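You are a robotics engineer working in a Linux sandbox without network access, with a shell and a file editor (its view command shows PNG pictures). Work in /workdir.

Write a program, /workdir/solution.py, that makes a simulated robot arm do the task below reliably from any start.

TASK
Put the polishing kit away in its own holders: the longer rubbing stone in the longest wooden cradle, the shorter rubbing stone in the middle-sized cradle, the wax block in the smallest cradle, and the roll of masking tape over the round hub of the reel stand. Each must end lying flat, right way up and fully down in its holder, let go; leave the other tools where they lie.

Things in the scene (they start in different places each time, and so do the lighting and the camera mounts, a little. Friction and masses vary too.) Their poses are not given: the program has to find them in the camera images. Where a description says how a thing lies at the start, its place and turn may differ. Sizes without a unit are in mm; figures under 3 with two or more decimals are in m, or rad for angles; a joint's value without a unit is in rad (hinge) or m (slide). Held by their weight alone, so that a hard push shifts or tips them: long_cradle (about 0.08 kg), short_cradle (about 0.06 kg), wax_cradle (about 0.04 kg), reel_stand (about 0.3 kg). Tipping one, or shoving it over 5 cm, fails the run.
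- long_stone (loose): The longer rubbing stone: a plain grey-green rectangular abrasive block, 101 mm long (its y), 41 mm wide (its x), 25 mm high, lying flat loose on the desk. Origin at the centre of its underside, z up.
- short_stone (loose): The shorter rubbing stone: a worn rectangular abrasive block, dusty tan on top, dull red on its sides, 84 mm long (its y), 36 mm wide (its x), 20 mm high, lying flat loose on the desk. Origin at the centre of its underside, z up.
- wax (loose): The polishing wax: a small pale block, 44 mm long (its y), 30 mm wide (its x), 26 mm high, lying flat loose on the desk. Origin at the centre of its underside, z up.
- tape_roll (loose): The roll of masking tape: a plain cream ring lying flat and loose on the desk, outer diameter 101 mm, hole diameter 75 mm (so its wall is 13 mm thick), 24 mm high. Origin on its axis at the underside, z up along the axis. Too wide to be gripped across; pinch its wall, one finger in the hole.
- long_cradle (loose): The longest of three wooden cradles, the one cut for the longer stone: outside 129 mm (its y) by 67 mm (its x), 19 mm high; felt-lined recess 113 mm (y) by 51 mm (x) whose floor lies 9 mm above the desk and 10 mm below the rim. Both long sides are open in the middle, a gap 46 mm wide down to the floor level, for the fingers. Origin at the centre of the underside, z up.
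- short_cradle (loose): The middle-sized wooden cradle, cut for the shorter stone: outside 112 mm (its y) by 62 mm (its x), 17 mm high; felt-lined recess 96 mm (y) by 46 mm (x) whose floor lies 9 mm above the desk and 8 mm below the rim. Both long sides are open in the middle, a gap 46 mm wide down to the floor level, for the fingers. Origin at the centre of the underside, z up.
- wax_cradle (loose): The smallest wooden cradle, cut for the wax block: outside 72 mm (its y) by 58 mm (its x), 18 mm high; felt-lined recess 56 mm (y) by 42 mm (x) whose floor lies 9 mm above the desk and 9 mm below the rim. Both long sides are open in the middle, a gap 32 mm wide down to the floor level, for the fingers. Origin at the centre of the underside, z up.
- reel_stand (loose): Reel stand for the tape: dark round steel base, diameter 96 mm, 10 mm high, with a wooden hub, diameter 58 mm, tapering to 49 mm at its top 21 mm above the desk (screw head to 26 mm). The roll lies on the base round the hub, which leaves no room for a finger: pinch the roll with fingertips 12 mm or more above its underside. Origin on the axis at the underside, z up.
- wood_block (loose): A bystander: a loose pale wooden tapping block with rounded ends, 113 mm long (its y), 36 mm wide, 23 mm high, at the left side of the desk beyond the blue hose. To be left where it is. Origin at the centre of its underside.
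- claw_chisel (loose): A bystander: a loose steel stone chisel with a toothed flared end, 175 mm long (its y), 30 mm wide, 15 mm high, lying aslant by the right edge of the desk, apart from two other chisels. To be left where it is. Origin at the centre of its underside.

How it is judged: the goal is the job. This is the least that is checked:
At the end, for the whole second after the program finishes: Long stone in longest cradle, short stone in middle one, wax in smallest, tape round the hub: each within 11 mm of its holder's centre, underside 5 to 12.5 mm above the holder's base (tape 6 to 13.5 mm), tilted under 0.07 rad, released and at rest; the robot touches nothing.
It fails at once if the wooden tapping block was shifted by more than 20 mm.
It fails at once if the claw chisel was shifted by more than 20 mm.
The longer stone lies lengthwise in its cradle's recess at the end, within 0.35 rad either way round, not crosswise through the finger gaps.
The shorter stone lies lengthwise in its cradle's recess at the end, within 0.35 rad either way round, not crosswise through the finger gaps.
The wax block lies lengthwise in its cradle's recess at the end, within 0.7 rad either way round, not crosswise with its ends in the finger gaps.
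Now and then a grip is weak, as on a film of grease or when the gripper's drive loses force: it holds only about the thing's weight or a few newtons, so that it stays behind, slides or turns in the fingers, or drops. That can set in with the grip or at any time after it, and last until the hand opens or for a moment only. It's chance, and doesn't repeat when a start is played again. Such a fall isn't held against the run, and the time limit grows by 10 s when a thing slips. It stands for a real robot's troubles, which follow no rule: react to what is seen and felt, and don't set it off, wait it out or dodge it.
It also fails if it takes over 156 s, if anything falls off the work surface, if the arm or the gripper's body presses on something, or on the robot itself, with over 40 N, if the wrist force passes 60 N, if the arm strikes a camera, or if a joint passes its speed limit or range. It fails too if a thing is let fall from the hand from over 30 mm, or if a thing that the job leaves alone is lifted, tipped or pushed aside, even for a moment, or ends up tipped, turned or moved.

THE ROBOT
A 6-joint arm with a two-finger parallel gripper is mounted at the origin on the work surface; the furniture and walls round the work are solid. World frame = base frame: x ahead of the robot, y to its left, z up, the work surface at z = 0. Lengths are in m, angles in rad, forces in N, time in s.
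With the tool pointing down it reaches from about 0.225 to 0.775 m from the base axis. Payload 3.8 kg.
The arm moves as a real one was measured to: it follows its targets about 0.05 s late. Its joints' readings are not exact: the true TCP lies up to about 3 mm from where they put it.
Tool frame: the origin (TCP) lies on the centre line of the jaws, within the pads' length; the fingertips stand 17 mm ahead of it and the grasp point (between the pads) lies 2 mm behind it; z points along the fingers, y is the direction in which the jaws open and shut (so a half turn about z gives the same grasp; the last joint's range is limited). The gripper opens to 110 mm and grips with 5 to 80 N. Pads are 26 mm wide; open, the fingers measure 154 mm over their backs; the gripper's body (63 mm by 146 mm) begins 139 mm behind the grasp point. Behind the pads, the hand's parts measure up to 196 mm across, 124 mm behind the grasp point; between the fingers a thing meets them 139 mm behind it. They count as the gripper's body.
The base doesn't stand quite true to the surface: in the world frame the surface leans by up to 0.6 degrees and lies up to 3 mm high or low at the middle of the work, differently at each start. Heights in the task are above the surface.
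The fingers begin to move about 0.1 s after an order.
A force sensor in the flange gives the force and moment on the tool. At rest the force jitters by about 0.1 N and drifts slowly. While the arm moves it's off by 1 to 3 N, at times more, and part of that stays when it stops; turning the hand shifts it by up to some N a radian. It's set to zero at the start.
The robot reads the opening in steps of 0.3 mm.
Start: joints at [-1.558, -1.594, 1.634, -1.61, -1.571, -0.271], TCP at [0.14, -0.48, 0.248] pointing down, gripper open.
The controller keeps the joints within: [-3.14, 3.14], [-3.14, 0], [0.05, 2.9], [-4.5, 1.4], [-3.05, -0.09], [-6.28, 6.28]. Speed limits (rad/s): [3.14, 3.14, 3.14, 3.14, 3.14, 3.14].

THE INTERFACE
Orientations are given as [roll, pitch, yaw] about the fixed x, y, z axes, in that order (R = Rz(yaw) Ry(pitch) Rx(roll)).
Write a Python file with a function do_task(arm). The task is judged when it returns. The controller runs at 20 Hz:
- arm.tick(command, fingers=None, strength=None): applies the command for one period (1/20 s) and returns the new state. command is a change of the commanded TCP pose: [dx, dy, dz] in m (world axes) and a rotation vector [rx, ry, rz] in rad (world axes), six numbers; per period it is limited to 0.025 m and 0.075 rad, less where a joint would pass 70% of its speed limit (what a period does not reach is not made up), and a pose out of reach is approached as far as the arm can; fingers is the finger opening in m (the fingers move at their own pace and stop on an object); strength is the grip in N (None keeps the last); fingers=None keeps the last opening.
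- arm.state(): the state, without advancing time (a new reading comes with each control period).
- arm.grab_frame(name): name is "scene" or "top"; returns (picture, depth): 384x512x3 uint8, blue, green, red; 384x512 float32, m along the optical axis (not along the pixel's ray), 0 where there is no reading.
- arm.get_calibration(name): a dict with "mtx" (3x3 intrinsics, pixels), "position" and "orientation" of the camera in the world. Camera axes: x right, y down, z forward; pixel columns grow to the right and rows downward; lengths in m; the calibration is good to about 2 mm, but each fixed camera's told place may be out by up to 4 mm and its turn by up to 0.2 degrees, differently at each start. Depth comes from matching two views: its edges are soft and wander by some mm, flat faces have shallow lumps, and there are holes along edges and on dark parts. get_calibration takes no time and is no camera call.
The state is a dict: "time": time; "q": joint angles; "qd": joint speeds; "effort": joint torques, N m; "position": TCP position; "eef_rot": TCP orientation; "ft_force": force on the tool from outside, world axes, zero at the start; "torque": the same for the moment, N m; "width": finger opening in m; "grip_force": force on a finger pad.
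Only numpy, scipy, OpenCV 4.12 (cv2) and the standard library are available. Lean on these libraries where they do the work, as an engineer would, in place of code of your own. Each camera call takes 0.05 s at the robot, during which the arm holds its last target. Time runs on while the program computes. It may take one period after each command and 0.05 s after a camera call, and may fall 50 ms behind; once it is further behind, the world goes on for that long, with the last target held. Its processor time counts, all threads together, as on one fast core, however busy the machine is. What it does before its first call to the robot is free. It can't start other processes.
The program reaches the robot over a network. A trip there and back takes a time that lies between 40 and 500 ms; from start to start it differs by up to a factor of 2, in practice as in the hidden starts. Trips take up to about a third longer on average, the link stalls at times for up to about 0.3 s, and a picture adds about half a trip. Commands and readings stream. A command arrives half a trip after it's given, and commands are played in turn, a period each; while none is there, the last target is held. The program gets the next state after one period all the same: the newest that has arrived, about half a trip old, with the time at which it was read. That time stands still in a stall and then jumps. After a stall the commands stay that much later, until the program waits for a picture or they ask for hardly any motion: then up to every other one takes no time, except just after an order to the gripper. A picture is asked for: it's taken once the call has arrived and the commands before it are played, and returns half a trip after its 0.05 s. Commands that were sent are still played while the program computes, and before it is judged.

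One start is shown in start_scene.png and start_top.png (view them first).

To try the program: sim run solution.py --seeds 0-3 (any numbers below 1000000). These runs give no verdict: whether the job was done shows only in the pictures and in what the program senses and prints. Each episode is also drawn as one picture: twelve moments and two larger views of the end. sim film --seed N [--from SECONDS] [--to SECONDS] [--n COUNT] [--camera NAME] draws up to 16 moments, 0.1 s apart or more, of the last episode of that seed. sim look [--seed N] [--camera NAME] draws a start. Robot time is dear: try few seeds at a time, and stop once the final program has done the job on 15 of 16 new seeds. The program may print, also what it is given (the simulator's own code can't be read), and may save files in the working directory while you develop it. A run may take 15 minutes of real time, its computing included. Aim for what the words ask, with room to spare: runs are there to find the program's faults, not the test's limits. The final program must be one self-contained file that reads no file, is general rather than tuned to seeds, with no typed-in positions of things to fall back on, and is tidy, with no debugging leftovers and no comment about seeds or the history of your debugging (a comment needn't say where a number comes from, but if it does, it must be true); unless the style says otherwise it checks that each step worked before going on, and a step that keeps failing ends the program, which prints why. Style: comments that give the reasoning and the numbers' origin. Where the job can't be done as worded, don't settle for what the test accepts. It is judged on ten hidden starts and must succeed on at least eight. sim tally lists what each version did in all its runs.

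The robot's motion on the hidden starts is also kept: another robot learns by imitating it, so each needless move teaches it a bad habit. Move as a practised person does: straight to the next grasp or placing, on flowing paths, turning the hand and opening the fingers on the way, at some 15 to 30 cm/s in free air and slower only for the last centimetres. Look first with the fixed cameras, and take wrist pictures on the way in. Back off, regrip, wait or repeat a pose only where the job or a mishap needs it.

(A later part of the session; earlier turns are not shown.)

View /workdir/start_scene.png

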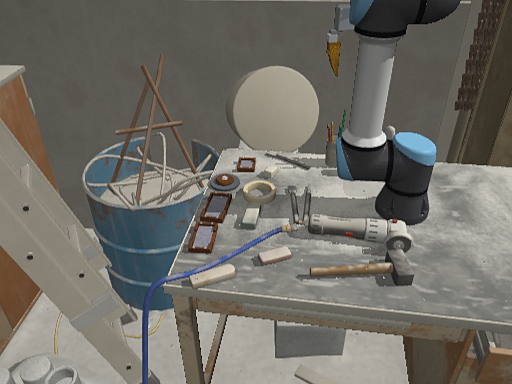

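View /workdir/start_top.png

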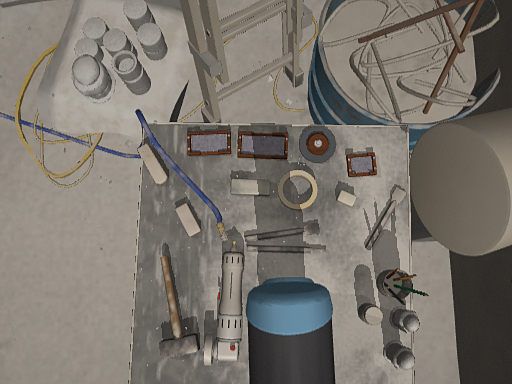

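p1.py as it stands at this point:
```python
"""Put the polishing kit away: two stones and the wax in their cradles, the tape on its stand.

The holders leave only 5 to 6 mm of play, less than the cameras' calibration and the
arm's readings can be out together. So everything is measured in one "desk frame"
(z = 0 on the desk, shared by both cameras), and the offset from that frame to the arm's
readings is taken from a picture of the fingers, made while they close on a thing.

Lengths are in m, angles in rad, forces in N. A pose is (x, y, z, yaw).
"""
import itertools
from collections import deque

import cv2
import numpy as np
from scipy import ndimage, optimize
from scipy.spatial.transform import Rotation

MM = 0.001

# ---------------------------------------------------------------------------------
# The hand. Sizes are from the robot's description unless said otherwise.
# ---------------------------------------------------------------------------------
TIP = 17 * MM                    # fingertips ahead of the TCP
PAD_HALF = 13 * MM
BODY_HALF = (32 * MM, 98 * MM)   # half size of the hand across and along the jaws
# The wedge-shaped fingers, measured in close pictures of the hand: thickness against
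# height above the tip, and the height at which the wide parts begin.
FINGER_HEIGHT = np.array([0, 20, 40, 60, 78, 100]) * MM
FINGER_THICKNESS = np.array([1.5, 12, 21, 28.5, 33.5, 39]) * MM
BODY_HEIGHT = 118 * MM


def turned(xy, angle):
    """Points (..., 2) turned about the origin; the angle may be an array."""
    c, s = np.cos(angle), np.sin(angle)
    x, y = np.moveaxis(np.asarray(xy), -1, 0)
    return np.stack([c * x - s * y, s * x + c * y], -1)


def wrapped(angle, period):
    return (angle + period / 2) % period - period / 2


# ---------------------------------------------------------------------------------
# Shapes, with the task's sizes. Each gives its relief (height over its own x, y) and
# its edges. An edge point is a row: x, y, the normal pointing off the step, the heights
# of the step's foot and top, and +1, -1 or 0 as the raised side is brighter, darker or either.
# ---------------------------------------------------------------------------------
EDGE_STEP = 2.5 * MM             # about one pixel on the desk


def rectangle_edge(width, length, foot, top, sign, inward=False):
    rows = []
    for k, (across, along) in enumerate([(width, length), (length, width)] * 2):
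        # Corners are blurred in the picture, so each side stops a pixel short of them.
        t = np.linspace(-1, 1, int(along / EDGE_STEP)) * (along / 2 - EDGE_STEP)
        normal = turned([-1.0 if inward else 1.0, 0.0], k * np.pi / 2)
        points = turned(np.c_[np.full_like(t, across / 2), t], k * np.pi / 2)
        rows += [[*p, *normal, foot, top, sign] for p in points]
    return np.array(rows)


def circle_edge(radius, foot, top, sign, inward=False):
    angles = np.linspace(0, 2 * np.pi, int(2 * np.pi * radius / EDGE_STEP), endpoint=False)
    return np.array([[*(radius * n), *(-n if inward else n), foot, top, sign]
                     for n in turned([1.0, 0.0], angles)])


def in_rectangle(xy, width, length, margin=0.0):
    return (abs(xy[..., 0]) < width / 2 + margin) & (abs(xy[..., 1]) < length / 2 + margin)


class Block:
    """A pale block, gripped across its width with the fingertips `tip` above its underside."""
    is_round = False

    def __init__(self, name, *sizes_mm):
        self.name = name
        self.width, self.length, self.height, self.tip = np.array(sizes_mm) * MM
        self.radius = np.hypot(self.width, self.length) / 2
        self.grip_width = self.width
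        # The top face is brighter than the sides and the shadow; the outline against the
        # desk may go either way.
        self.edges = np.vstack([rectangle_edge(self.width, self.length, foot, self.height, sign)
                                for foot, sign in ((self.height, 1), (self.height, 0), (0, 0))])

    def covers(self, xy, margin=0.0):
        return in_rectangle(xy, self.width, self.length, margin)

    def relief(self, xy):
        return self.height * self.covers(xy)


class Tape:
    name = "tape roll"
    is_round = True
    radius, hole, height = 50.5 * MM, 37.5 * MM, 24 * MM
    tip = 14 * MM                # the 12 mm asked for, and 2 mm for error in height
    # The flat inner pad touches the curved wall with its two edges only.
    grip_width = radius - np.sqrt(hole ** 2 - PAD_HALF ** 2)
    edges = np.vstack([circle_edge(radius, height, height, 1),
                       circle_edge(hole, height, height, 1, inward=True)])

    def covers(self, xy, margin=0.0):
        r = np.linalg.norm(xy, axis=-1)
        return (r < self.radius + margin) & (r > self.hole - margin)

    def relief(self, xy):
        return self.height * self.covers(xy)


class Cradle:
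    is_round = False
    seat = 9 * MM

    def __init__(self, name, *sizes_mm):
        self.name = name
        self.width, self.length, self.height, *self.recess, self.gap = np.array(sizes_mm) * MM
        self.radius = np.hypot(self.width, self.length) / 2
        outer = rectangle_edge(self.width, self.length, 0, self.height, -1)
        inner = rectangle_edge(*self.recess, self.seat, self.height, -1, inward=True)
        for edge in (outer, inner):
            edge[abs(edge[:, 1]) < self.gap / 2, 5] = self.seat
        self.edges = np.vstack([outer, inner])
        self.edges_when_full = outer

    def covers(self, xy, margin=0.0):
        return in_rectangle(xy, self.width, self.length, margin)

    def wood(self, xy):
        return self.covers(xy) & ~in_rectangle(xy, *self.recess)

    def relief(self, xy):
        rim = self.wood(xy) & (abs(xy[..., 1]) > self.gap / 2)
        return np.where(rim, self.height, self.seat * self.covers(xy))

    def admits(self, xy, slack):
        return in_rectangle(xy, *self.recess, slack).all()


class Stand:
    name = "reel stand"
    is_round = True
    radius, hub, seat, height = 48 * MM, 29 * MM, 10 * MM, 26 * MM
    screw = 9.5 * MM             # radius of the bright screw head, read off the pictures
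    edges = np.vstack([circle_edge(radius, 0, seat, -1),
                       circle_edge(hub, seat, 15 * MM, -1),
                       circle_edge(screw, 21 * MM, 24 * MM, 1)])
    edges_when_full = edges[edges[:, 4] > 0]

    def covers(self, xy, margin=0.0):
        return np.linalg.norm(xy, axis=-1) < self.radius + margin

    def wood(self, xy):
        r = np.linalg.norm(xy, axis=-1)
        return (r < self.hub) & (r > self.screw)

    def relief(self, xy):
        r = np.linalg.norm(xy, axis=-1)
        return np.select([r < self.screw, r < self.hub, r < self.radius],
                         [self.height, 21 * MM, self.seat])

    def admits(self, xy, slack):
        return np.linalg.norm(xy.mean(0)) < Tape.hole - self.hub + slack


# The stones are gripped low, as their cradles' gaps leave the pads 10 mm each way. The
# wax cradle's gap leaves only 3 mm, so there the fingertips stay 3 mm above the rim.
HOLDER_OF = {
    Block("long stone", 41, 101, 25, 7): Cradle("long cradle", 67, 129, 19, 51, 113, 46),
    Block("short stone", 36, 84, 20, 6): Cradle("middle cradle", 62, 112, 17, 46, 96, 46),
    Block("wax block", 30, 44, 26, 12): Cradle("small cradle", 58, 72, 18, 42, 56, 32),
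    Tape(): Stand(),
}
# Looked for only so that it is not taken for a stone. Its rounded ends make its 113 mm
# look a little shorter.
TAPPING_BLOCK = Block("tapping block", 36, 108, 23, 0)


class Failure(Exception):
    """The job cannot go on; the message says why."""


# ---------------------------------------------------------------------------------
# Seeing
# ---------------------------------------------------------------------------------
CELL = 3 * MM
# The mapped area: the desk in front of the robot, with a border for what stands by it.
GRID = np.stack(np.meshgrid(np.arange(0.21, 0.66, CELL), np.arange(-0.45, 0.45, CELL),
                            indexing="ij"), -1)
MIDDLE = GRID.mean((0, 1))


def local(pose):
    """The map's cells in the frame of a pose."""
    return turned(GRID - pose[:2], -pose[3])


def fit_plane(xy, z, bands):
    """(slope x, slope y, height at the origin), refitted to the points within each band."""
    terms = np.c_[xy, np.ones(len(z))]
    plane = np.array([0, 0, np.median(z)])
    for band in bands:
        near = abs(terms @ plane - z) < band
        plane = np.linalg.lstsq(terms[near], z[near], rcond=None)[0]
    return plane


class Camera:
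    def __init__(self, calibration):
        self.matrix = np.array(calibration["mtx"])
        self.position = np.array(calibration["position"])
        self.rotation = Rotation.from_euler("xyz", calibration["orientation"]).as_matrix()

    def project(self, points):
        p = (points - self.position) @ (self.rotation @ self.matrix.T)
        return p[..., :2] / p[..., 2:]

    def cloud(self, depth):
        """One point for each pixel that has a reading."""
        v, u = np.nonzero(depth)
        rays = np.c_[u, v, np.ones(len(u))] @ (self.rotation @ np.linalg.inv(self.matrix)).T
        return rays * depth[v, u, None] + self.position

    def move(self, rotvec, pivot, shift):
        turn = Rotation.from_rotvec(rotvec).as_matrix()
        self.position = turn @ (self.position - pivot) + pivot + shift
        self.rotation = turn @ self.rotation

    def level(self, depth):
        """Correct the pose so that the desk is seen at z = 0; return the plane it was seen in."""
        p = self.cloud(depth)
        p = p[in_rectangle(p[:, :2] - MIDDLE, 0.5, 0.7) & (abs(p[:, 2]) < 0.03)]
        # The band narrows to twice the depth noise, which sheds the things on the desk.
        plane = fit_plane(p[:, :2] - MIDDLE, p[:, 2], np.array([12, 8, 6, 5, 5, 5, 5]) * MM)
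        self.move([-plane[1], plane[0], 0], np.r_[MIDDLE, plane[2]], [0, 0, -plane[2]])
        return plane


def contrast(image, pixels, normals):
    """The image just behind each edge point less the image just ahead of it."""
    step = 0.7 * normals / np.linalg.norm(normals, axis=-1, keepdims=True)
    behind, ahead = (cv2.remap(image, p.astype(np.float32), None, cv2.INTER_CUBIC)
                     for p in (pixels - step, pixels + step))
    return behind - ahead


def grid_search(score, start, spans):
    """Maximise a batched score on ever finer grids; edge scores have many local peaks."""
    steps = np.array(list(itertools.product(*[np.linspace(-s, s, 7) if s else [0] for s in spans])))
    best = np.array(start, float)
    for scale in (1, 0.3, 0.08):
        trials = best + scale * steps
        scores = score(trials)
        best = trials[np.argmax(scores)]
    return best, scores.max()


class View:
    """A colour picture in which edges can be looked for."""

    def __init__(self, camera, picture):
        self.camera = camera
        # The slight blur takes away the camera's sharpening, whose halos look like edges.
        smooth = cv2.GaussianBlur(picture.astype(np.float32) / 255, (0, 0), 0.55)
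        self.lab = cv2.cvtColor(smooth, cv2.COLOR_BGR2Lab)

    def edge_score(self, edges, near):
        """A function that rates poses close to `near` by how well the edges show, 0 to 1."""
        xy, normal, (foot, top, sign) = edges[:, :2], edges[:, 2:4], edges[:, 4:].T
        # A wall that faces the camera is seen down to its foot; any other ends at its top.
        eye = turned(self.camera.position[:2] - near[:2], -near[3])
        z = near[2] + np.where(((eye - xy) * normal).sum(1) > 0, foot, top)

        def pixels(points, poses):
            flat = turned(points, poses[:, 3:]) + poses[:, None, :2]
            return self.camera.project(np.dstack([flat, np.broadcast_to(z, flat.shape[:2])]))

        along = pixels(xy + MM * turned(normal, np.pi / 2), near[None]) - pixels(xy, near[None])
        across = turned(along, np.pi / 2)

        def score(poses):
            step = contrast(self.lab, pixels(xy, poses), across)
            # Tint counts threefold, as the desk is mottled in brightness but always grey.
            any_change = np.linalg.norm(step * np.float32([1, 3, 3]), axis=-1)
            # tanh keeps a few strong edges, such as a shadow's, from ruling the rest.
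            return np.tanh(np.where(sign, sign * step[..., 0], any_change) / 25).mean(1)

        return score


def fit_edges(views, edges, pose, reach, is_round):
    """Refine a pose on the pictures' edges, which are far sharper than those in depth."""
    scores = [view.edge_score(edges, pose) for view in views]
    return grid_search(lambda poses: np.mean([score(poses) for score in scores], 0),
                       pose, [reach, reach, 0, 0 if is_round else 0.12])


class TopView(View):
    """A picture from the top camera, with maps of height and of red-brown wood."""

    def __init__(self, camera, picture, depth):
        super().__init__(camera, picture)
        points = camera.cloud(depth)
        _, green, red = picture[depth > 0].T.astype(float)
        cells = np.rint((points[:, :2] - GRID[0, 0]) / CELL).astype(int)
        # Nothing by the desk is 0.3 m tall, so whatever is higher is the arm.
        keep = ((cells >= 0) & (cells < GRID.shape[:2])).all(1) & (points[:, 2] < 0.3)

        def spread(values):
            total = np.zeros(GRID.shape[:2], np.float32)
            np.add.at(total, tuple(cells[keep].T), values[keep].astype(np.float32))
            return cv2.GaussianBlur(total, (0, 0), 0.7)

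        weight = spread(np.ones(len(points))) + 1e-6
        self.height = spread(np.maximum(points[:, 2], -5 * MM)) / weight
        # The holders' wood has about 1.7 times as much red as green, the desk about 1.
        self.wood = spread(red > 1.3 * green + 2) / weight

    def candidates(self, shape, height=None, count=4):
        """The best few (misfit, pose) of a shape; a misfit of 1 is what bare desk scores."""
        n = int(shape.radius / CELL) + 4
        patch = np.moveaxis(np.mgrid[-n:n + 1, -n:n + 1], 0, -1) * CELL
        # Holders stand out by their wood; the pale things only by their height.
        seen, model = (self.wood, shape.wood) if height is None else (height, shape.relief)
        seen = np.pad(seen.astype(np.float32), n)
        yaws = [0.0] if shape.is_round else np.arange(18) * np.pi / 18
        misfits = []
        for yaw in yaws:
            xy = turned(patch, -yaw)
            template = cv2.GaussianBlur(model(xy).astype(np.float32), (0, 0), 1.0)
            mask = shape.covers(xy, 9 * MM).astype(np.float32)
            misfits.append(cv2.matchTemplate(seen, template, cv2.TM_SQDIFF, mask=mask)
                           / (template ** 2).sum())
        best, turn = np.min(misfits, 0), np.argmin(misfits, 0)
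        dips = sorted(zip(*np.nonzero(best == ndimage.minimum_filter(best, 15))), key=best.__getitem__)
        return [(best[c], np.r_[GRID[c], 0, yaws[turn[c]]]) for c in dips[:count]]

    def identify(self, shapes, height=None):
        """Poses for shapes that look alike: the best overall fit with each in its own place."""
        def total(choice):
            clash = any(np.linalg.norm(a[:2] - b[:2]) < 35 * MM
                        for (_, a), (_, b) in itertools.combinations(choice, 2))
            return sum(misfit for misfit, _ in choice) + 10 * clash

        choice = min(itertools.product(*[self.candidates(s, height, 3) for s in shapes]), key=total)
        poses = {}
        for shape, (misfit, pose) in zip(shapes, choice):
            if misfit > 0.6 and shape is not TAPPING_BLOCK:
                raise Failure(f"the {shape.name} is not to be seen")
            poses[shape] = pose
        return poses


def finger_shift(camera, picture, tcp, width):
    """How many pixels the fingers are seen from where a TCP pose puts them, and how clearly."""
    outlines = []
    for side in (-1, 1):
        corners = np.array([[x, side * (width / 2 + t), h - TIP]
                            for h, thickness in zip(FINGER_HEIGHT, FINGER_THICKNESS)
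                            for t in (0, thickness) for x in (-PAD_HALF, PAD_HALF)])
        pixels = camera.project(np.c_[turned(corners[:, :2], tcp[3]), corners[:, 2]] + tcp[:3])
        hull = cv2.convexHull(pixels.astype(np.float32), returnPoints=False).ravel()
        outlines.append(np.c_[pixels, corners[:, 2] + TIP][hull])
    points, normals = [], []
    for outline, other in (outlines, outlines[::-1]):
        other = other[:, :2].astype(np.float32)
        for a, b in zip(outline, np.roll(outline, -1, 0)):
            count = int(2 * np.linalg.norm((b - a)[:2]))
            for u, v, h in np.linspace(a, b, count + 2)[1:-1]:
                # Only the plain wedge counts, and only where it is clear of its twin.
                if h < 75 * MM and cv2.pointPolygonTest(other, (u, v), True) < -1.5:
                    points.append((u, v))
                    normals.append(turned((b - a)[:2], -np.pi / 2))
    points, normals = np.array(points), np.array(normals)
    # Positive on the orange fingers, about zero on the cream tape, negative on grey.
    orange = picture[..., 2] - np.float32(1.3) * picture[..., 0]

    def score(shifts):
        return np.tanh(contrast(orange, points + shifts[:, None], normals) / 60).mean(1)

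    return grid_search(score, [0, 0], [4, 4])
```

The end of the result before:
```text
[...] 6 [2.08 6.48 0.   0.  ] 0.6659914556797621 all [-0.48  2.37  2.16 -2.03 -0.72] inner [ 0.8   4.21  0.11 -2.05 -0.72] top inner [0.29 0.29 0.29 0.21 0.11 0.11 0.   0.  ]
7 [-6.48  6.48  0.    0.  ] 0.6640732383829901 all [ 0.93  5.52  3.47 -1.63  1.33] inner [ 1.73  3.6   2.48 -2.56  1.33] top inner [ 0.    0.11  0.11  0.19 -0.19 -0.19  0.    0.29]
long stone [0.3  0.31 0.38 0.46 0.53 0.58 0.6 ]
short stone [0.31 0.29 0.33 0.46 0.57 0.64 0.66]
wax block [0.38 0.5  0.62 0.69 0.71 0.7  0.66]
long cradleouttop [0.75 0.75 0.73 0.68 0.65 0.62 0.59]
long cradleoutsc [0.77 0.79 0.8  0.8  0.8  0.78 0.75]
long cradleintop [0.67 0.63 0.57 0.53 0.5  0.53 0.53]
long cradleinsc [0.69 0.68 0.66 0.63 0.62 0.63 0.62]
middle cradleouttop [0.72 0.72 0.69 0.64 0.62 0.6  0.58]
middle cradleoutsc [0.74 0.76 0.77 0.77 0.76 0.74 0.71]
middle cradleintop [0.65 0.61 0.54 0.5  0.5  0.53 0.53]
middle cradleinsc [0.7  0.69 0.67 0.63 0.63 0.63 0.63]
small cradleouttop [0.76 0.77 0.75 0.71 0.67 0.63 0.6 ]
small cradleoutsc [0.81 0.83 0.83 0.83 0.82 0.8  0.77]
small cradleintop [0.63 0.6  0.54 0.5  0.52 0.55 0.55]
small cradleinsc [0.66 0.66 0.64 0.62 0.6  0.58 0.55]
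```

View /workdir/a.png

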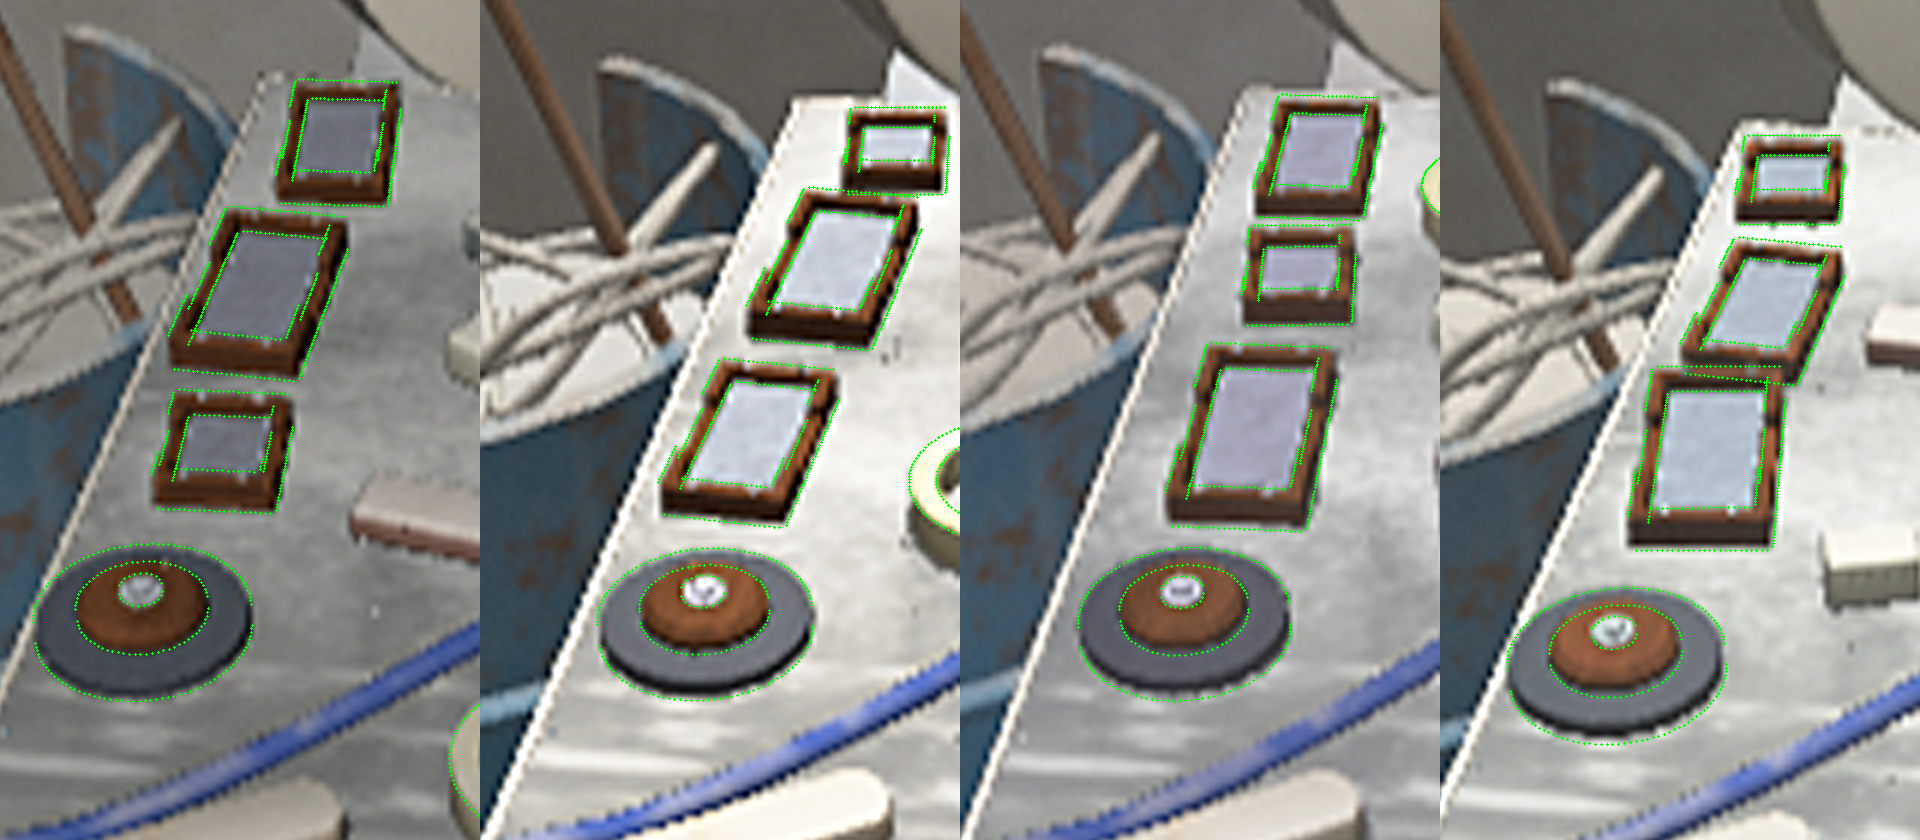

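```bash
cd /workdir; python3 - <<'E'
s=open('p1.py').read()
def rep(a,b):
    global s
    assert a in s,a
    s=s.replace(a,b)
rep("self.width, self.length, self.height, self.tip = np","self.width, self.length, self.height, self.tip, bevel = np")
rep('''        self.edges = np.vstack([rectangle_edge(self.width, self.length, foot, self.height, sign)
                                for foot, sign in ((self.height, 1), (self.height, 0), (0, 0))])
''','''        self.edges = np.vstack([
            rectangle_edge(self.width - 2 * bevel, self.length - 2 * bevel, self.height, self.height, 1),
            rectangle_edge(self.width - bevel, self.length - bevel, 0, self.height, 0)])
''')
rep("41, 101, 25, 7)","41, 101, 25, 7, 2.3)");rep("36, 84, 20, 6)","36, 84, 20, 6, 2.3)");rep("30, 44, 26, 12)","30, 44, 26, 12, 1.5)");rep("36, 108, 23, 0)","36, 108, 23, 0, 0)")
rep("stay 3 mm above the rim.\n","stay 3 mm above the rim.\n# A block's last figure is its bevel, chosen for the best fit to the pictures.\n")
rep("        inner = rectangle_edge(*self.recess, self.seat, self.height, -1, inward=True)\n","        # In the pictures the felt stops 1 mm short of the walls.\n        felt = np.subtract(self.recess, 2 * MM)\n        inner = rectangle_edge(*felt, self.seat, self.height - 2 * MM, -1, inward=True)\n")
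s+='''

class Desk:
    """What lies where in the desk frame, and how that frame maps to the arm's readings."""

    def __init__(self, arm):
        self.arm = arm
        self.top, self.scene = (Camera(arm.get_calibration(name)) for name in ("top", "scene"))
        top_frame, scene_frame = arm.grab_frame("top"), arm.grab_frame("scene")
        plane = (self.top.level(top_frame[1]) + self.scene.level(scene_frame[1])) / 2
        self.slope = plane[:2]
        # The desk is known to be within 3 mm of z = 0, which is about as good as the two
        # cameras together: start halfway, with the doubt that is left as covariance.
        self.offset = np.array([0, 0, plane[2] / 2])
        self.covariance = np.diag(np.square([3 * MM, 2.5 * MM, 1.6 * MM]))

        side = View(self.scene, scene_frame[0])
        self.pose = self.align_cameras(TopView(self.top, *top_frame), side)
        above = TopView(self.top, *top_frame)
        found = above.identify([*HOLDER_OF, TAPPING_BLOCK], above.height)
        for thing in HOLDER_OF:
            self.pose[thing] = fit_edges([above, side], thing.edges, found[thing], 5 * MM, thing.is_round)[0]
        self.lean = {thing: np.zeros(2) for thing in HOLDER_OF}
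        # What is left when the kit is wiped from the map, soft edges and all, stays put.
        self.clutter = above.height.copy()
        for shape, pose in self.pose.items():
            self.clutter[shape.covers(local(pose), 8 * MM)] = 0

    def align_cameras(self, above, side):
        """Move each camera halfway to agree with the other on the holders; return their poses."""
        poses = {holder: fit_edges([above], holder.edges, pose, 4 * MM, holder.is_round)[0]
                 for holder, pose in above.identify(list(HOLDER_OF.values())).items()}
        scores = {holder: side.edge_score(holder.edges, pose) for holder, pose in poses.items()}
        pivot = np.mean(list(poses.values()), 0)[:3]

        def moved(pose, motions):
            result = pose + motions
            result[..., :2] = turned(pose[:2] - pivot[:2], motions[..., 3]) + pivot[:2] + motions[..., :2]
            return result

        motion, _ = grid_search(lambda m: sum(scores[h](moved(p, m)) for h, p in poses.items()),
                                np.zeros(4), [12 * MM, 14 * MM, 0, 0.005])
        for camera, half in ((self.top, motion / 2), (self.scene, -motion / 2)):
            camera.move([0, 0, half[3]], pivot, half[:3])
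        return {holder: moved(pose, motion / 2) for holder, pose in poses.items()}

    def to_arm(self, pose):
        return pose + np.r_[self.offset, 0] + [0, 0, self.slope @ (pose[:2] - MIDDLE), 0]

    def from_arm(self, pose):
        return 2 * pose - self.to_arm(pose)

    def sight_fingers(self, picture, arm_pose, width):
        """Kalman update of the offset; a picture fixes it across the line of sight."""
        tcp = self.from_arm(arm_pose)
        shift, clarity = finger_shift(self.scene, picture, tcp, width)
        if clarity < 0.3:        # in plain view the fingers score 0.5 to 0.9
            return
        # The errors of arm and cameras vary a little from one place to the next.
        self.covariance += np.eye(3) * (0.5 * MM) ** 2
        h = (self.scene.project(tcp[:3] - MM * np.eye(3)) - self.scene.project(tcp[:3])).T / MM
        gain = self.covariance @ h.T @ np.linalg.inv(h @ self.covariance @ h.T + np.diag([0.2, 0.4]) ** 2)
        self.offset = self.offset + gain @ shift
        self.covariance -= gain @ h @ self.covariance

    def heights(self, without=()):
        """The height map as things lie now."""
        return np.max([self.clutter] + [shape.relief(local(pose)) + pose[2] * shape.covers(local(pose))
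                                        for shape, pose in self.pose.items() if shape not in without], 0)

    def is_seated(self, above, thing):
        """Whether the picture shows a thing inside its holder, level and at the seat's height."""
        holder = HOLDER_OF[thing]
        home = fit_edges([above], holder.edges_when_full, self.pose[holder], 4 * MM, holder.is_round)[0]
        pose, clarity = fit_edges([above], thing.edges[thing.edges[:, 6] > 0],
                                  home + [0, 0, holder.seat, 0], 7 * MM, thing.is_round)
        outline = turned(turned(thing.edges[:, :2], pose[3]) + pose[:2] - home[:2], -home[3])
        z, lean = above.rest(thing, pose)
        # An edge caught on the rim or the hub is 8 mm or more too high, the middle half that.
        rise = np.ptp(turned(thing.edges[:, :2], pose[3]) @ lean)
        return clarity > 0.4 and holder.admits(outline, 1 * MM) and abs(z - holder.seat) < 6 * MM and rise < 10 * MM

    def not_seated(self, things):
        above = TopView(self.top, *self.arm.grab_frame("top"))
        return [thing for thing in things if not self.is_seated(above, thing)]

    def look_again(self):
        """Find everything anew after a mishap; return the things still to be put away."""
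        above = TopView(self.top, *self.arm.grab_frame("top"))
        side = View(self.scene, self.arm.grab_frame("scene")[0])
        for holder in HOLDER_OF.values():
            near = [pose for _, pose in above.candidates(holder)
                    if np.linalg.norm((pose - self.pose[holder])[:2]) < 50 * MM]
            self.pose[holder] = max((fit_edges([above], holder.edges_when_full, pose, 4 * MM, holder.is_round)
                                     for pose in [self.pose[holder], *near]), key=lambda fit: fit[1])[0]
        loose = [thing for thing in HOLDER_OF if not self.is_seated(above, thing)]
        for thing in set(HOLDER_OF) - set(loose):
            self.note_seated(thing)
        # Cut off at the things' own height, one that leans on another keeps its outline.
        extra = np.clip(above.height - cv2.GaussianBlur(self.heights(loose), (0, 0), 0.7), 0, 26 * MM)
        for thing, pose in above.identify(loose, extra).items():
            z, lean = above.rest(thing, pose)
            flat = z < 3.5 * MM
            pose[2], self.lean[thing] = (0, np.zeros(2)) if flat else (z, lean)
            # From the side, an error in height would pass for one in place.
            self.pose[thing] = fit_edges([above, side] if flat else [above],
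                                         thing.edges, pose, 5 * MM, thing.is_round)[0]
        return loose

    def note_seated(self, thing):
        holder = HOLDER_OF[thing]
        self.pose[thing] = self.pose[holder] + [0, 0, holder.seat, 0]


# ---------------------------------------------------------------------------------
# Moving
# ---------------------------------------------------------------------------------
PERIOD = 0.05
TRAVEL, CLIMB, CAREFUL = 0.27, 0.16, 0.05     # m/s: in free air, up and down, the last 12 mm
TURN_RATE = 1.3      # rad/s; with the base's swing added the last joint stays under its 70 %
# Ample for a stone of about 2.5 N, yet a thing that lands on a rim slides up between the
# pads before the wrist feels its 60 N.
GRIP = 16
TOUCH, BUMP = 2.5, 12                         # N, against 1 to 3 N of false force in motion


class Slipped(Exception):
    """The fingers no longer hold the thing."""


class Hand:
    """Streams smooth paths to the arm, in the frame of its readings, and watches the sensors."""

    def __init__(self, arm):
        self.arm = arm
        self.state = arm.state()
        self.pose = np.r_[self.state["position"], self.state["eef_rot"][2]]     # as commanded
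        self.forces = deque([self.state["ft_force"]], maxlen=21)
        self.held_width = None
        self.push = np.zeros(3)
        self.first_touch = None

    def tick(self, step=np.zeros(4), fingers=None):
        self.state = self.arm.tick([*step[:3], 0, 0, step[3]], fingers, None if fingers is None else GRIP)
        self.pose = self.pose + step
        # The sensor's zero wanders, so contact is judged against the last second.
        self.push = self.state["ft_force"] - np.median(self.forces, 0)
        self.forces.append(self.state["ft_force"])
        if self.push[2] > 2 * TOUCH and self.first_touch is None:
            self.first_touch = self.state["position"][2]

    def has_slipped(self):
        return self.held_width is not None and self.state["width"] < self.held_width - 5 * MM

    def fingers(self, opening, periods):
        self.tick(fingers=opening)
        for _ in range(periods - 1):
            self.tick()

    def follow(self, legs, opening=None):
        """Flow through (pose, speed) legs; False if a bump cut the way short.

        The fingers go to `opening` once the first leg has taken them clear.
        """
        poses = np.array([self.pose] + [pose for pose, _ in legs])
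        spans = [max(np.linalg.norm(d[:3]) / speed, abs(d[3]) / TURN_RATE, 1e-6)
                 for d, (_, speed) in zip(np.diff(poses, axis=0), legs)]
        knots = np.r_[0, np.cumsum(spans)]
        times = np.arange(0, knots[-1] + PERIOD, PERIOD)
        # Smoothing the steps over half a second rounds the corners and eases in and out.
        window = np.hanning(13)[1:-1]
        steps = np.column_stack([np.convolve(np.diff(np.interp(times, knots, column)), window / window.sum())
                                 for column in poses.T])
        for k, step in enumerate(steps):
            self.tick(step, opening if k == int(spans[0] / PERIOD) + len(window) // 2 else None)
            if np.linalg.norm(self.push) > BUMP:
                return False
            if self.has_slipped():
                for share in (0.75, 0.5, 0.25):
                    self.tick(share * step * [1, 1, step[2] > 0, 1])
                raise Slipped
        return True

    def settle(self):
        """Let the lagging readings catch up with the commands; True if they show a touch."""
        for _ in range(30):      # 1.5 s covers the longest trip and a stall
            if self.has_slipped():
                raise Slipped
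            if self.push[2] > TOUCH:
                return True
            if np.linalg.norm(self.state["position"] - self.pose[:3]) < 0.15 * MM:
                break
            self.tick()
        return False


# ---------------------------------------------------------------------------------
# The job
# ---------------------------------------------------------------------------------
# A place for the hand, above the desk's near right corner. The straight way to it from
# the start passes over the pencils, too thin to show in depth, and short of the drum;
# and with the hand here, neither camera's view of the work is blocked.
LOOKOUT = np.array([0.28, -0.22, 0.27])
TRIES = 4


def grip_point(thing):
    """Where the TCP goes in a thing's own frame: its middle, or the middle of the tape's wall."""
    return np.array([thing.radius - thing.grip_width / 2 if thing.is_round else 0, 0])


def tcp_for(thing, pose, point, tip):
    """The TCP pose that has the jaws along a thing's x, at `point`, the tips `tip` above it."""
    return np.r_[pose[:2] + turned(point, pose[3]), pose[2] + tip + TIP, pose[3] + np.pi / 2]


def room(heights, tcp, opening):
    """The least sideways gap between the open hand and anything that reaches up to it."""
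    above_tips = heights - (tcp[2] - TIP) + 2 * MM
    near = (above_tips > 0) & (heights > 7 * MM) & (abs(GRID - tcp[:2]).max(-1) < 0.13)
    across, along = abs(turned(GRID[near] - tcp[:2], -tcp[3])).T
    h = above_tips[near]
    wide = h > BODY_HEIGHT - 15 * MM
    back = opening / 2 + np.interp(h, FINGER_HEIGHT, FINGER_THICKNESS)
    return np.maximum(across - np.where(wide, BODY_HALF[0] + 10 * MM, PAD_HALF),
                      along - np.where(wide, BODY_HALF[1] + 10 * MM, back)).min(initial=1.0)


class Job:
    def __init__(self, arm):
        self.arm = arm
        self.hand = Hand(arm)
        self.desk = Desk(arm)
        self.start_yaw = self.hand.pose[3]

    def here(self):
        return self.desk.from_arm(self.hand.pose)

    def follow(self, legs, opening=None):
        return self.hand.follow([(self.desk.to_arm(pose), speed) for pose, speed in legs], opening)

    def order(self, things):
        """The order with the least empty travel."""
        def cost(sequence):
            starts = [self.here()] + [self.desk.pose[HOLDER_OF[thing]] for thing in sequence]
            travel = sum(np.linalg.norm((self.desk.pose[t] - s)[:2]) for t, s in zip(sequence, starts))
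            # The tape's shallow pinch wants the fingers sighted first, and a thing that
            # has fallen on top of others must go before them.
            return travel + sequence[0].is_round - 2 * (self.desk.pose[sequence[0]][2] > 0)

        return list(min(itertools.permutations(things), key=cost)) if things else []

    def plan(self, thing):
        """(TCP pose to grip, finger opening, the thing's yaw as gripped, the turn to its holder)."""
        holder = HOLDER_OF[thing]
        heights = self.desk.heights([thing, holder])
        point = grip_point(thing)

        def options(pose, openings):
            # Crowding is weighed in radians of wrist turn: each mm under 8 costs 0.3.
            for yaw in pose[3] + np.arange(0, 2 * np.pi, np.pi / 8 if thing.is_round else np.pi):
                tcp = tcp_for(thing, np.r_[pose[:3], yaw], point, thing.tip)
                cost, opening = min((300 * max(0, 8 * MM - room(heights, tcp, w)) + 60 * (openings[0] - w), w)
                                    for w in openings)
                yield cost, tcp, opening, yaw

        places = list(options(self.desk.pose[holder] + [0, 0, holder.seat, 0], [thing.grip_width + 10 * MM]))
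        plans = []
        for cost, tcp, opening, yaw in options(self.desk.pose[thing], thing.grip_width + np.array([26, 20, 14]) * MM):
            # Closing jaws level a leaning thing along their own direction only.
            lean = turned(self.desk.lean[thing], -yaw)
            tcp[2] += lean @ point
            cost += 20 * abs(lean[1]) - 5 * lean[0] * thing.is_round
            for half_turns, (crowding, _, _, end_yaw) in itertools.product((-1, 0, 1), places):
                first = wrapped(tcp[3] - self.hand.pose[3], np.pi) + half_turns * np.pi
                second = wrapped(end_yaw - yaw, 2 * np.pi)
                wrist = self.hand.pose[3] + np.array([first, first + second])
                # These bounds keep the last joint inside its range wherever the base points.
                if -3.5 < min(wrist) - self.start_yaw and max(wrist) - self.start_yaw < 5.5:
                    plans.append((cost + crowding + abs(first) + 1.2 * abs(second),
                                  np.r_[tcp[:3], wrist[0]], opening, yaw, second))
        return min(plans, key=lambda plan: plan[0])[1:]

    def arch(self, start, goal, reach, hang, without=()):
        """Legs up, over and down, for a load `reach` wide each way that hangs `hang` below the TCP."""
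        way = goal[:2] - start[:2]
        share = np.clip((GRID - start[:2]) @ way / (way @ way + 1e-9), 0, 1)
        swept = np.linalg.norm(GRID - start[:2] - share[..., None] * way, axis=-1) < reach
        # Low on purpose: a thing that slips from this height tends to land flat.
        level = self.desk.heights(without)[swept].max() + hang + 18 * MM
        up, over = start.copy(), goal.copy()
        up[2], over[2] = max(level, start[2]), max(level, goal[2] + 25 * MM)
        crest = (up + over) / 2 + [0, 0, min(12 * MM, 0.1 * np.linalg.norm(way)), 0]
        return [(up, CLIMB), (crest, TRAVEL), (over, TRAVEL),
                (goal + [0, 0, 12 * MM, 0], CLIMB), (goal, CAREFUL)]

    def pick(self, thing, tcp, opening):
        """Go and close the fingers on a thing; True if they stop at its width."""
        start, legs = self.here(), []
        if start[0] < GRID[0, 0, 0]:
            # Coming in from beside the desk; the fingers are clear and may move at once.
            start = np.r_[LOOKOUT, (start[3] + tcp[3]) / 2]
            legs = [(start, TRAVEL)]
            self.hand.tick(fingers=opening)
        if not self.follow(legs + self.arch(start, tcp, opening / 2 + 20 * MM, TIP), opening):
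            print(f"The hand met something on its way to the {thing.name}.")
            return False
        # The picture takes the trip that the news of the grip would take anyway.
        self.hand.fingers(0.0, 7)
        picture, _ = self.arm.grab_frame("scene")
        for _ in range(20):
            self.hand.tick()
            width = self.hand.state["width"]
            if width < thing.grip_width + 2.5 * MM:
                break
        if abs(width - thing.grip_width) > 3 * MM:
            print(f"The fingers closed to {width / MM:.1f} mm, which is not the {thing.name}'s width.")
            self.hand.fingers(opening, 5)
            return False
        self.hand.held_width = width
        self.desk.sight_fingers(picture, np.r_[self.hand.state["position"], self.hand.pose[3]], width)
        return True

    def place(self, thing, yaw, turn):
        """Carry a thing to its holder and let go; True if it was felt to land on the seat."""
        holder, start, lay = HOLDER_OF[thing], self.here(), self.desk.pose[thing]
        # The jaws have centred the thing between them; along the pads, and in height, it
        # sits wherever the newly sighted fingers turn out to have met it.
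        point = np.array([grip_point(thing)[0], turned(start[:2] - lay[:2], -yaw)[1]])
        goal = tcp_for(thing, np.r_[self.desk.pose[holder][:2], holder.seat, yaw + turn],
                       point, start[2] - TIP - lay[2])
        goal[3] = start[3] + turn
        seat = self.desk.to_arm(goal)[2]
        # Contact is stiff (12 N/mm measured) and felt half a second late, so the hand aims
        # just under the seat instead of pushing on until it feels it.
        self.hand.first_touch = None
        clear = self.follow(self.arch(start, goal - [0, 0, 0.7 * MM, 0], min(thing.radius + point[0], 60 * MM),
                                      start[2] - lay[2], [thing]))
        landed = not clear or self.hand.settle()
        while not landed and self.hand.pose[2] > seat - 5 * MM:
            for _ in range(3):
                self.hand.tick(np.array([0, 0, -0.5 * MM, 0]))
            landed = self.hand.settle()
        height = self.hand.state["position"][2] - seat
        if height > 20 * MM:
            raise Failure(f"the {thing.name} met something in mid-air, too high up to be let go")
        self.hand.held_width = None
        self.hand.fingers(thing.grip_width + 10 * MM, 4)
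        # A rim or the hub would have been met 8 mm or more above the seat.
        height = max(height, (self.hand.first_touch or 0) - seat)
        if not landed or height > 4 * MM:
            print(f"The {thing.name} was not felt to land on its seat ({height / MM:+.1f} mm).")
            return False
        return True

    def withdraw(self, position):
        """Rise clear of everything on the desk, then move on to a position."""
        here = self.here()
        up = np.r_[here[:2], max(here[2], 0.08), here[3]]
        if not self.follow([(up, CLIMB), (np.r_[position, here[3]], TRAVEL)]):
            raise Failure("the hand met something while withdrawing")

    def put_away(self, thing):
        tcp, opening, yaw, turn = self.plan(thing)
        try:
            return self.pick(thing, tcp, opening) and self.place(thing, yaw, turn)
        except Slipped:
            print(f"The {thing.name} slipped from the fingers.")
            self.hand.held_width = None
            return False

    def run(self):
        tries = dict.fromkeys(HOLDER_OF, 0)
        waiting = self.order(list(HOLDER_OF))
        while waiting:
            thing = waiting.pop(0)
            tries[thing] += 1
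            if tries[thing] > TRIES:
                raise Failure(f"the {thing.name} is still not in its holder after {TRIES} tries")
            if self.put_away(thing):
                self.desk.note_seated(thing)
                if waiting:
                    continue
                # Drawn back this far, the wrist hides no holder from the top camera.
                self.withdraw([0.32, np.clip(self.here()[1], -0.2, 0.1), 0.14])
                if not self.desk.not_seated(HOLDER_OF):
                    return
            self.withdraw(LOOKOUT)
            waiting = self.order(self.desk.look_again())


def do_task(arm):
    cv2.setNumThreads(1)
    try:
        Job(arm).run()
        print("All four things are seen to lie in their holders.")
    except Failure as reason:
        print(f"Stopped: {reason}.")
'''
rep('''    def candidates(self''','''    def rest(self, thing, pose):
        """(height of the underside, slope) of a thing, from its top face less the soft edges."""
        face = thing.covers(local(pose), -4 * MM if thing.is_round else -7 * MM)
        plane = fit_plane(GRID[face] - pose[:2], self.height[face], [1.0])
        return plane[2] - thing.height, plane[:2]

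    def candidates(self''')
open('solution.py','w').write(s)
E
cat > tail.py <<'E'


# ---- development recorder (not part of the solution)
import pickle as _pk
_do=do_task
class _Rec:
    def __init__(s,a): s.a=a; s.log=[]; s.frames=[]; s.cal={}
    def tick(s,c,f=None,st=None):
        r=s.a.tick(c,f,st); s.log.append((list(c),f,r)); return r
    def state(s): return s.a.state()
    def get_calibration(s,n): s.cal[n]=s.a.get_calibration(n); return s.cal[n]
    def grab_frame(s,n):
        r=s.a.grab_frame(n); s.frames.append((n,r,s.a.state(),len(s.log))); return r
np.set_printoptions(suppress=True,precision=1,linewidth=200)
_sf=Desk.sight_fingers
def _sf2(s,pic,p,w):
    sh,q=finger_shift(s.scene,pic,s.from_arm(p),w); _sf(s,pic,p,w); print(' t%.1f grip w %.1f F %.1f'%(s.arm.state()['time'],w*1e3,s.arm.state()['grip_force']),'px',sh,'q %.2f'%q,'off',s.offset*1e3)
Desk.sight_fingers=_sf2
_is=Desk.is_seated
def _is2(s,above,t):
    h=HOLDER_OF[t]; home=fit_edges([above],h.edges_when_full,s.pose[h],4*MM,h.is_round)[0]
    p,c=fit_edges([above],t.edges[t.edges[:,6]>0],home+[0,0,h.seat,0],7*MM,t.is_round); z,l=above.rest(t,p); r=_is(s,above,t)
    print('  %-11s'%t.name,r,'err',(p-home)[[0,1,3]]*[1e3,1e3,57],'holder moved',(home-s.pose[h])[:2]*1e3,'q %.2f dz %.1f rise %.1f'%(c,(z-h.seat)*1e3,1e3*np.ptp(turned(t.edges[:,:2],p[3])@l))); return r
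Desk.is_seated=_is2
def do_task(arm):
    r=_Rec(arm)
    try: _do(r)
    finally:
        n='data/r_%06d.pkl'%int(abs(r.cal['top']['position'][0])*1e9%1e6); _pk.dump((r.cal,r.log,r.frames),open(n,'wb')); print(n)
E
cat solution.py tail.py > dev.py; sim run dev.py --seeds 0-1
```

```text
seed 0: ran (25.4 s, 1.3 s of it while the program computed)
  peaks (forces smoothed over 0.04 s; joint_speed as a share of its limit): {'wrist_N': 35.42, 'joint_speed': 0.46}
  printed:
     t5.8 grip w 28.8 F 16.0 px [0.8 1.1] q 0.88 off [ 2.7 -2.1  4.8]
     t10.5 grip w 13.5 F 15.9 px [-0.1  0.1] q 0.83 off [ 2.5 -2.2  4.8]
     t15.3 grip w 34.4 F 16.0 px [ 0.2 -0.5] q 0.74 off [ 2.8 -1.6  4.5]
     t20.7 grip w 39.2 F 16.0 px [ 0.  -0.8] q 0.66 off [ 2.7 -0.3  4.3]
    The long stone was not felt to land on its seat (+5.5 mm).
    Stopped: the hand met something while withdrawing.
    data/r_327561.pkl
seed 1: ran (11.55 s, 1.22 s of it while the program computed)
  peaks (forces smoothed over 0.04 s; joint_speed as a share of its limit): {'wrist_N': 12.15, 'joint_speed': 0.41}
  printed:
     t5.7 grip w 39.5 F 15.9 px [-0.3  1.3] q 0.81 off [-0.7 -2.7  1.2]
    The hand met something on its way to the wax block.
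    Stopped: the hand met something while withdrawing.
    data/r_385195.pkl
seed 0 drawn, picture: /workdir/pics/film_11_0.png
seed 1 drawn, picture: /workdir/pics/film_11_1.png
2 run
```

View /workdir/pics/film_11_0.png

```bash
cd /workdir; cat > lg.py <<'E'
import pickle,sys,numpy as np
np.set_printoptions(suppress=True,precision=1,linewidth=250)
cal,log,fr=pickle.load(open(f'data/r_{sys.argv[1]}.pkl','rb'))
C=np.cumsum([l[0][:3] for l in log],0)+log[0][2]['position']
if len(sys.argv)>2:
  for c,(d,f,s) in zip(C,log):
    if float(sys.argv[2])<s['time']<float(sys.argv[3]): print('%.2f'%s['time'],c*1e3,s['position']*1e3,s['ft_force'],'%.1f %.1f'%(s['width']*1e3,s['grip_force']),f)
else:
  last=1
  for i,(d,f,s) in enumerate(log):
    if f is not None:
        if last==0:
            w=range(i-16,min(i+14,len(log))); print('release t',s['time']); print(' cmd',np.array([C[k,2] for k in w])*1e3);print(' z  ',np.array([log[k][2]['position'][2] for k in w])*1e3); print(' Fz ',np.array([log[k][2]['ft_force'][2] for k in w])); print(' w  ',np.array([log[k][2]['width'] for k in w])*1e3)
        last=f
E
python3 lg.py 327561; python3 lg.py 385195
```

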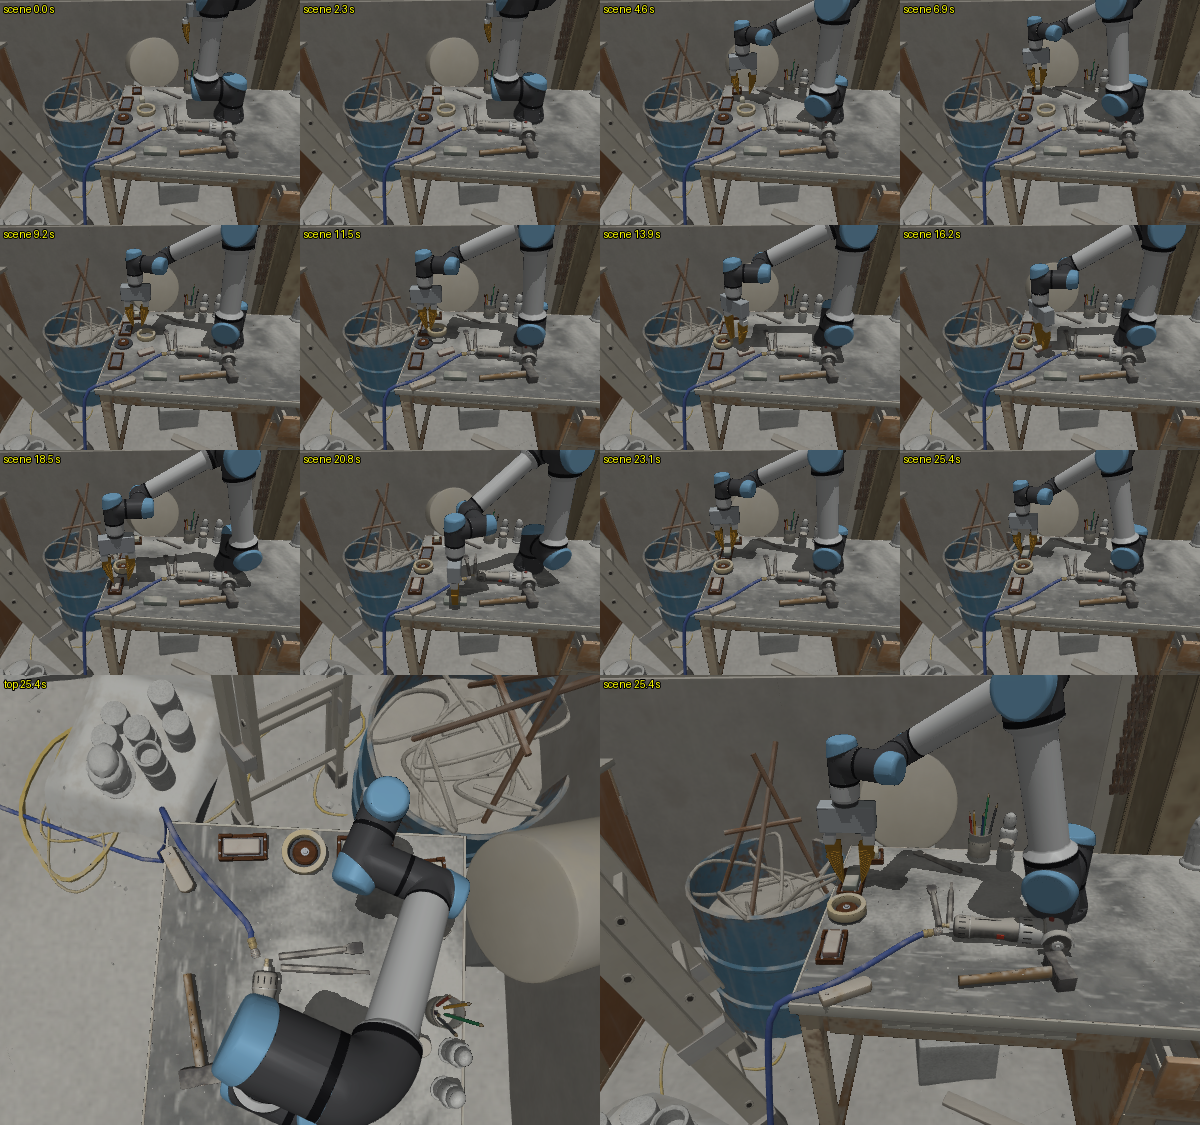

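```text
release t 7.5
 cmd [63.8 59.6 55.3 51.3 47.7 44.9 42.8 41.3 40.3 39.7 39.3 39.2 39.2 39.2 39.2 39.2 39.2 39.2 39.2 39.2 39.3 39.7 40.8 42.9 46.2 50.6 55.8 61.2 66.4 70.9]
 z   [72.4 73.7 73.7 73.5 72.1 67.3 61.9 59.  55.  50.7 47.2 44.5 42.4 41.1 40.  39.7 39.6 39.6 39.6 39.6 39.6 39.3 39.2 39.2 39.2 39.2 39.3 39.5 40.3 43.7]
 Fz  [-0.   0.2 -1.  -0.8  0.9  0.  -0.3 -0.4 -0.3 -0.2 -1.3 -2.2 -1.6 -1.3 -0.5  6.7  7.6  7.6  7.1  6.9 -0.2  0.1  0.1  0.2  0.1  0.1 -0.1 -0.1 -0.4 -0.7]
 w   [28.8 28.8 28.8 28.8 28.8 28.8 28.8 28.8 28.8 28.8 28.8 28.8 28.8 28.8 28.8 28.8 28.8 28.8 28.8 28.8 33.  38.4 39.5 39.8 40.  40.  40.  40.  40.  40. ]
release t 12.4417
 cmd [64.2 59.6 55.6 52.5 50.1 48.4 47.3 46.6 46.2 46.  45.9 45.9 45.9 45.9 45.9 45.9 45.9 45.9 45.9 45.9 46.  46.5 47.5 49.6 52.7 56.8 61.5 66.3 70.7 74.4]
 z   [87.3 85.3 81.8 77.9 73.3 68.4 66.7 61.9 55.1 52.  49.7 47.9 47.  46.7 46.2 46.1 46.1 46.1 46.2 46.2 46.2 46.1 46.2 46.1 46.  46.  46.1 46.7 47.5 49.5]
 Fz  [ 1.6  1.2  0.   0.   0.1 -0.9 -0.1 -1.5 -1.9 -1.7 -1.3 -0.8 -0.8 -0.8  1.3  3.9  3.6  3.5  3.3  3.2  3.4  3.1  2.2  0.2  0.4  0.3  0.1 -0.2 -0.4 -0.6]
 w   [13.5 13.5 13.5 13.5 13.5 13.5 13.5 13.5 13.5 13.5 13.5 13.5 13.5 13.5 13.5 13.5 13.5 13.5 13.5 13.5 13.5 13.5 14.1 20.  23.4 24.8 25.1 25.4 25.4 25.4]
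release t 17.4667
 cmd [60.5 56.9 53.1 49.4 46.1 43.3 41.3 39.8 38.9 38.3 38.  37.8 37.8 37.8 37.8 37.8 37.8 37.8 37.8 37.8 37.9 38.3 39.4 41.5 44.8 49.1 54.1 59.2 63.9 67.8]
 z   [72.7 72.2 71.4 68.7 66.7 64.1 61.6 58.1 53.7 49.9 46.5 43.6 41.3 39.5 38.5 38.  37.9 37.9 37.9 37.9 37.9 38.  38.  37.9 37.9 37.8 38.1 38.8 40.2 42.8]
 Fz  [-1.9 -2.1 -2.8 -1.4 -2.1 -3.3 -2.5 -2.  -2.6 -1.8 -2.4 -3.6 -2.9 -3.2 -3.2  3.1  4.2  3.6  3.   2.6  2.5  2.4  2.4  0.3 -0.1 -0.1  0.  -0.7 -0.4 -1.1]
 w   [34.4 34.4 34.4 34.4 34.4 34.4 34.4 34.4 34.4 34.4 34.4 34.4 34.4 34.4 34.4 34.4 34.4 34.4 34.4 34.4 34.4 34.4 34.4 37.5 43.4 45.1 46.  46.  46.  46. ]
release t 23.55
 cmd [76.2 72.  67.  61.5 56.1 51.1 46.9 43.5 41.1 39.3 38.1 37.4 36.9 36.7 36.7 36.7 36.7 36.7 36.7 36.7 36.8]
 z   [87.3 86.4 86.  85.2 84.7 84.2 82.4 80.7 76.  72.7 67.8 61.5 56.  51.  46.1 42.9 42.9 41.9 41.1 39.4 39. ]
 Fz  [-4.2 -4.4 -4.1 -1.7 -2.6 -4.8 -1.5 -2.7 -3.2 -2.3 -2.8 -3.  -3.4 -3.8 -4.4  3.9  3.9 23.2 33.6 34.1 35. ]
 w   [38.4 38.4 38.4 38.4 38.4 38.4 38.4 38.4 38.4 38.4 38.4 38.4 38.4 38.4 38.4 38.4 38.4 38.6 38.6 38.9 38.9]
release t 9.7417
 cmd [31.  31.  31.  31.  31.  31.  31.  31.  31.  30.5 30.  29.5 29.5 29.5 29.5 29.5 29.5 29.5 29.5 29.5 29.6 29.7]
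 z   [30.9 30.9 30.9 30.9 30.9 30.9 30.9 30.9 30.9 30.9 30.9 30.9 30.9 30.9 30.8 30.4 30.2 30.1 30.2 30.2 30.2 30.2]
 Fz  [-1.1 -1.1 -1.1 -1.1 -1.2 -1.1 -1.1 -1.1 -1.1 -1.1 -1.1 -1.1 -1.2 -1.  -0.5  4.9 11.6 13.1 11.8 11.4 11.3 11.2]
 w   [39.5 39.5 39.5 39.5 39.5 39.5 39.5 39.5 39.5 39.5 39.5 39.5 39.5 39.5 39.5 39.5 39.5 39.5 39.5 39.5 39.5 39.5]
```

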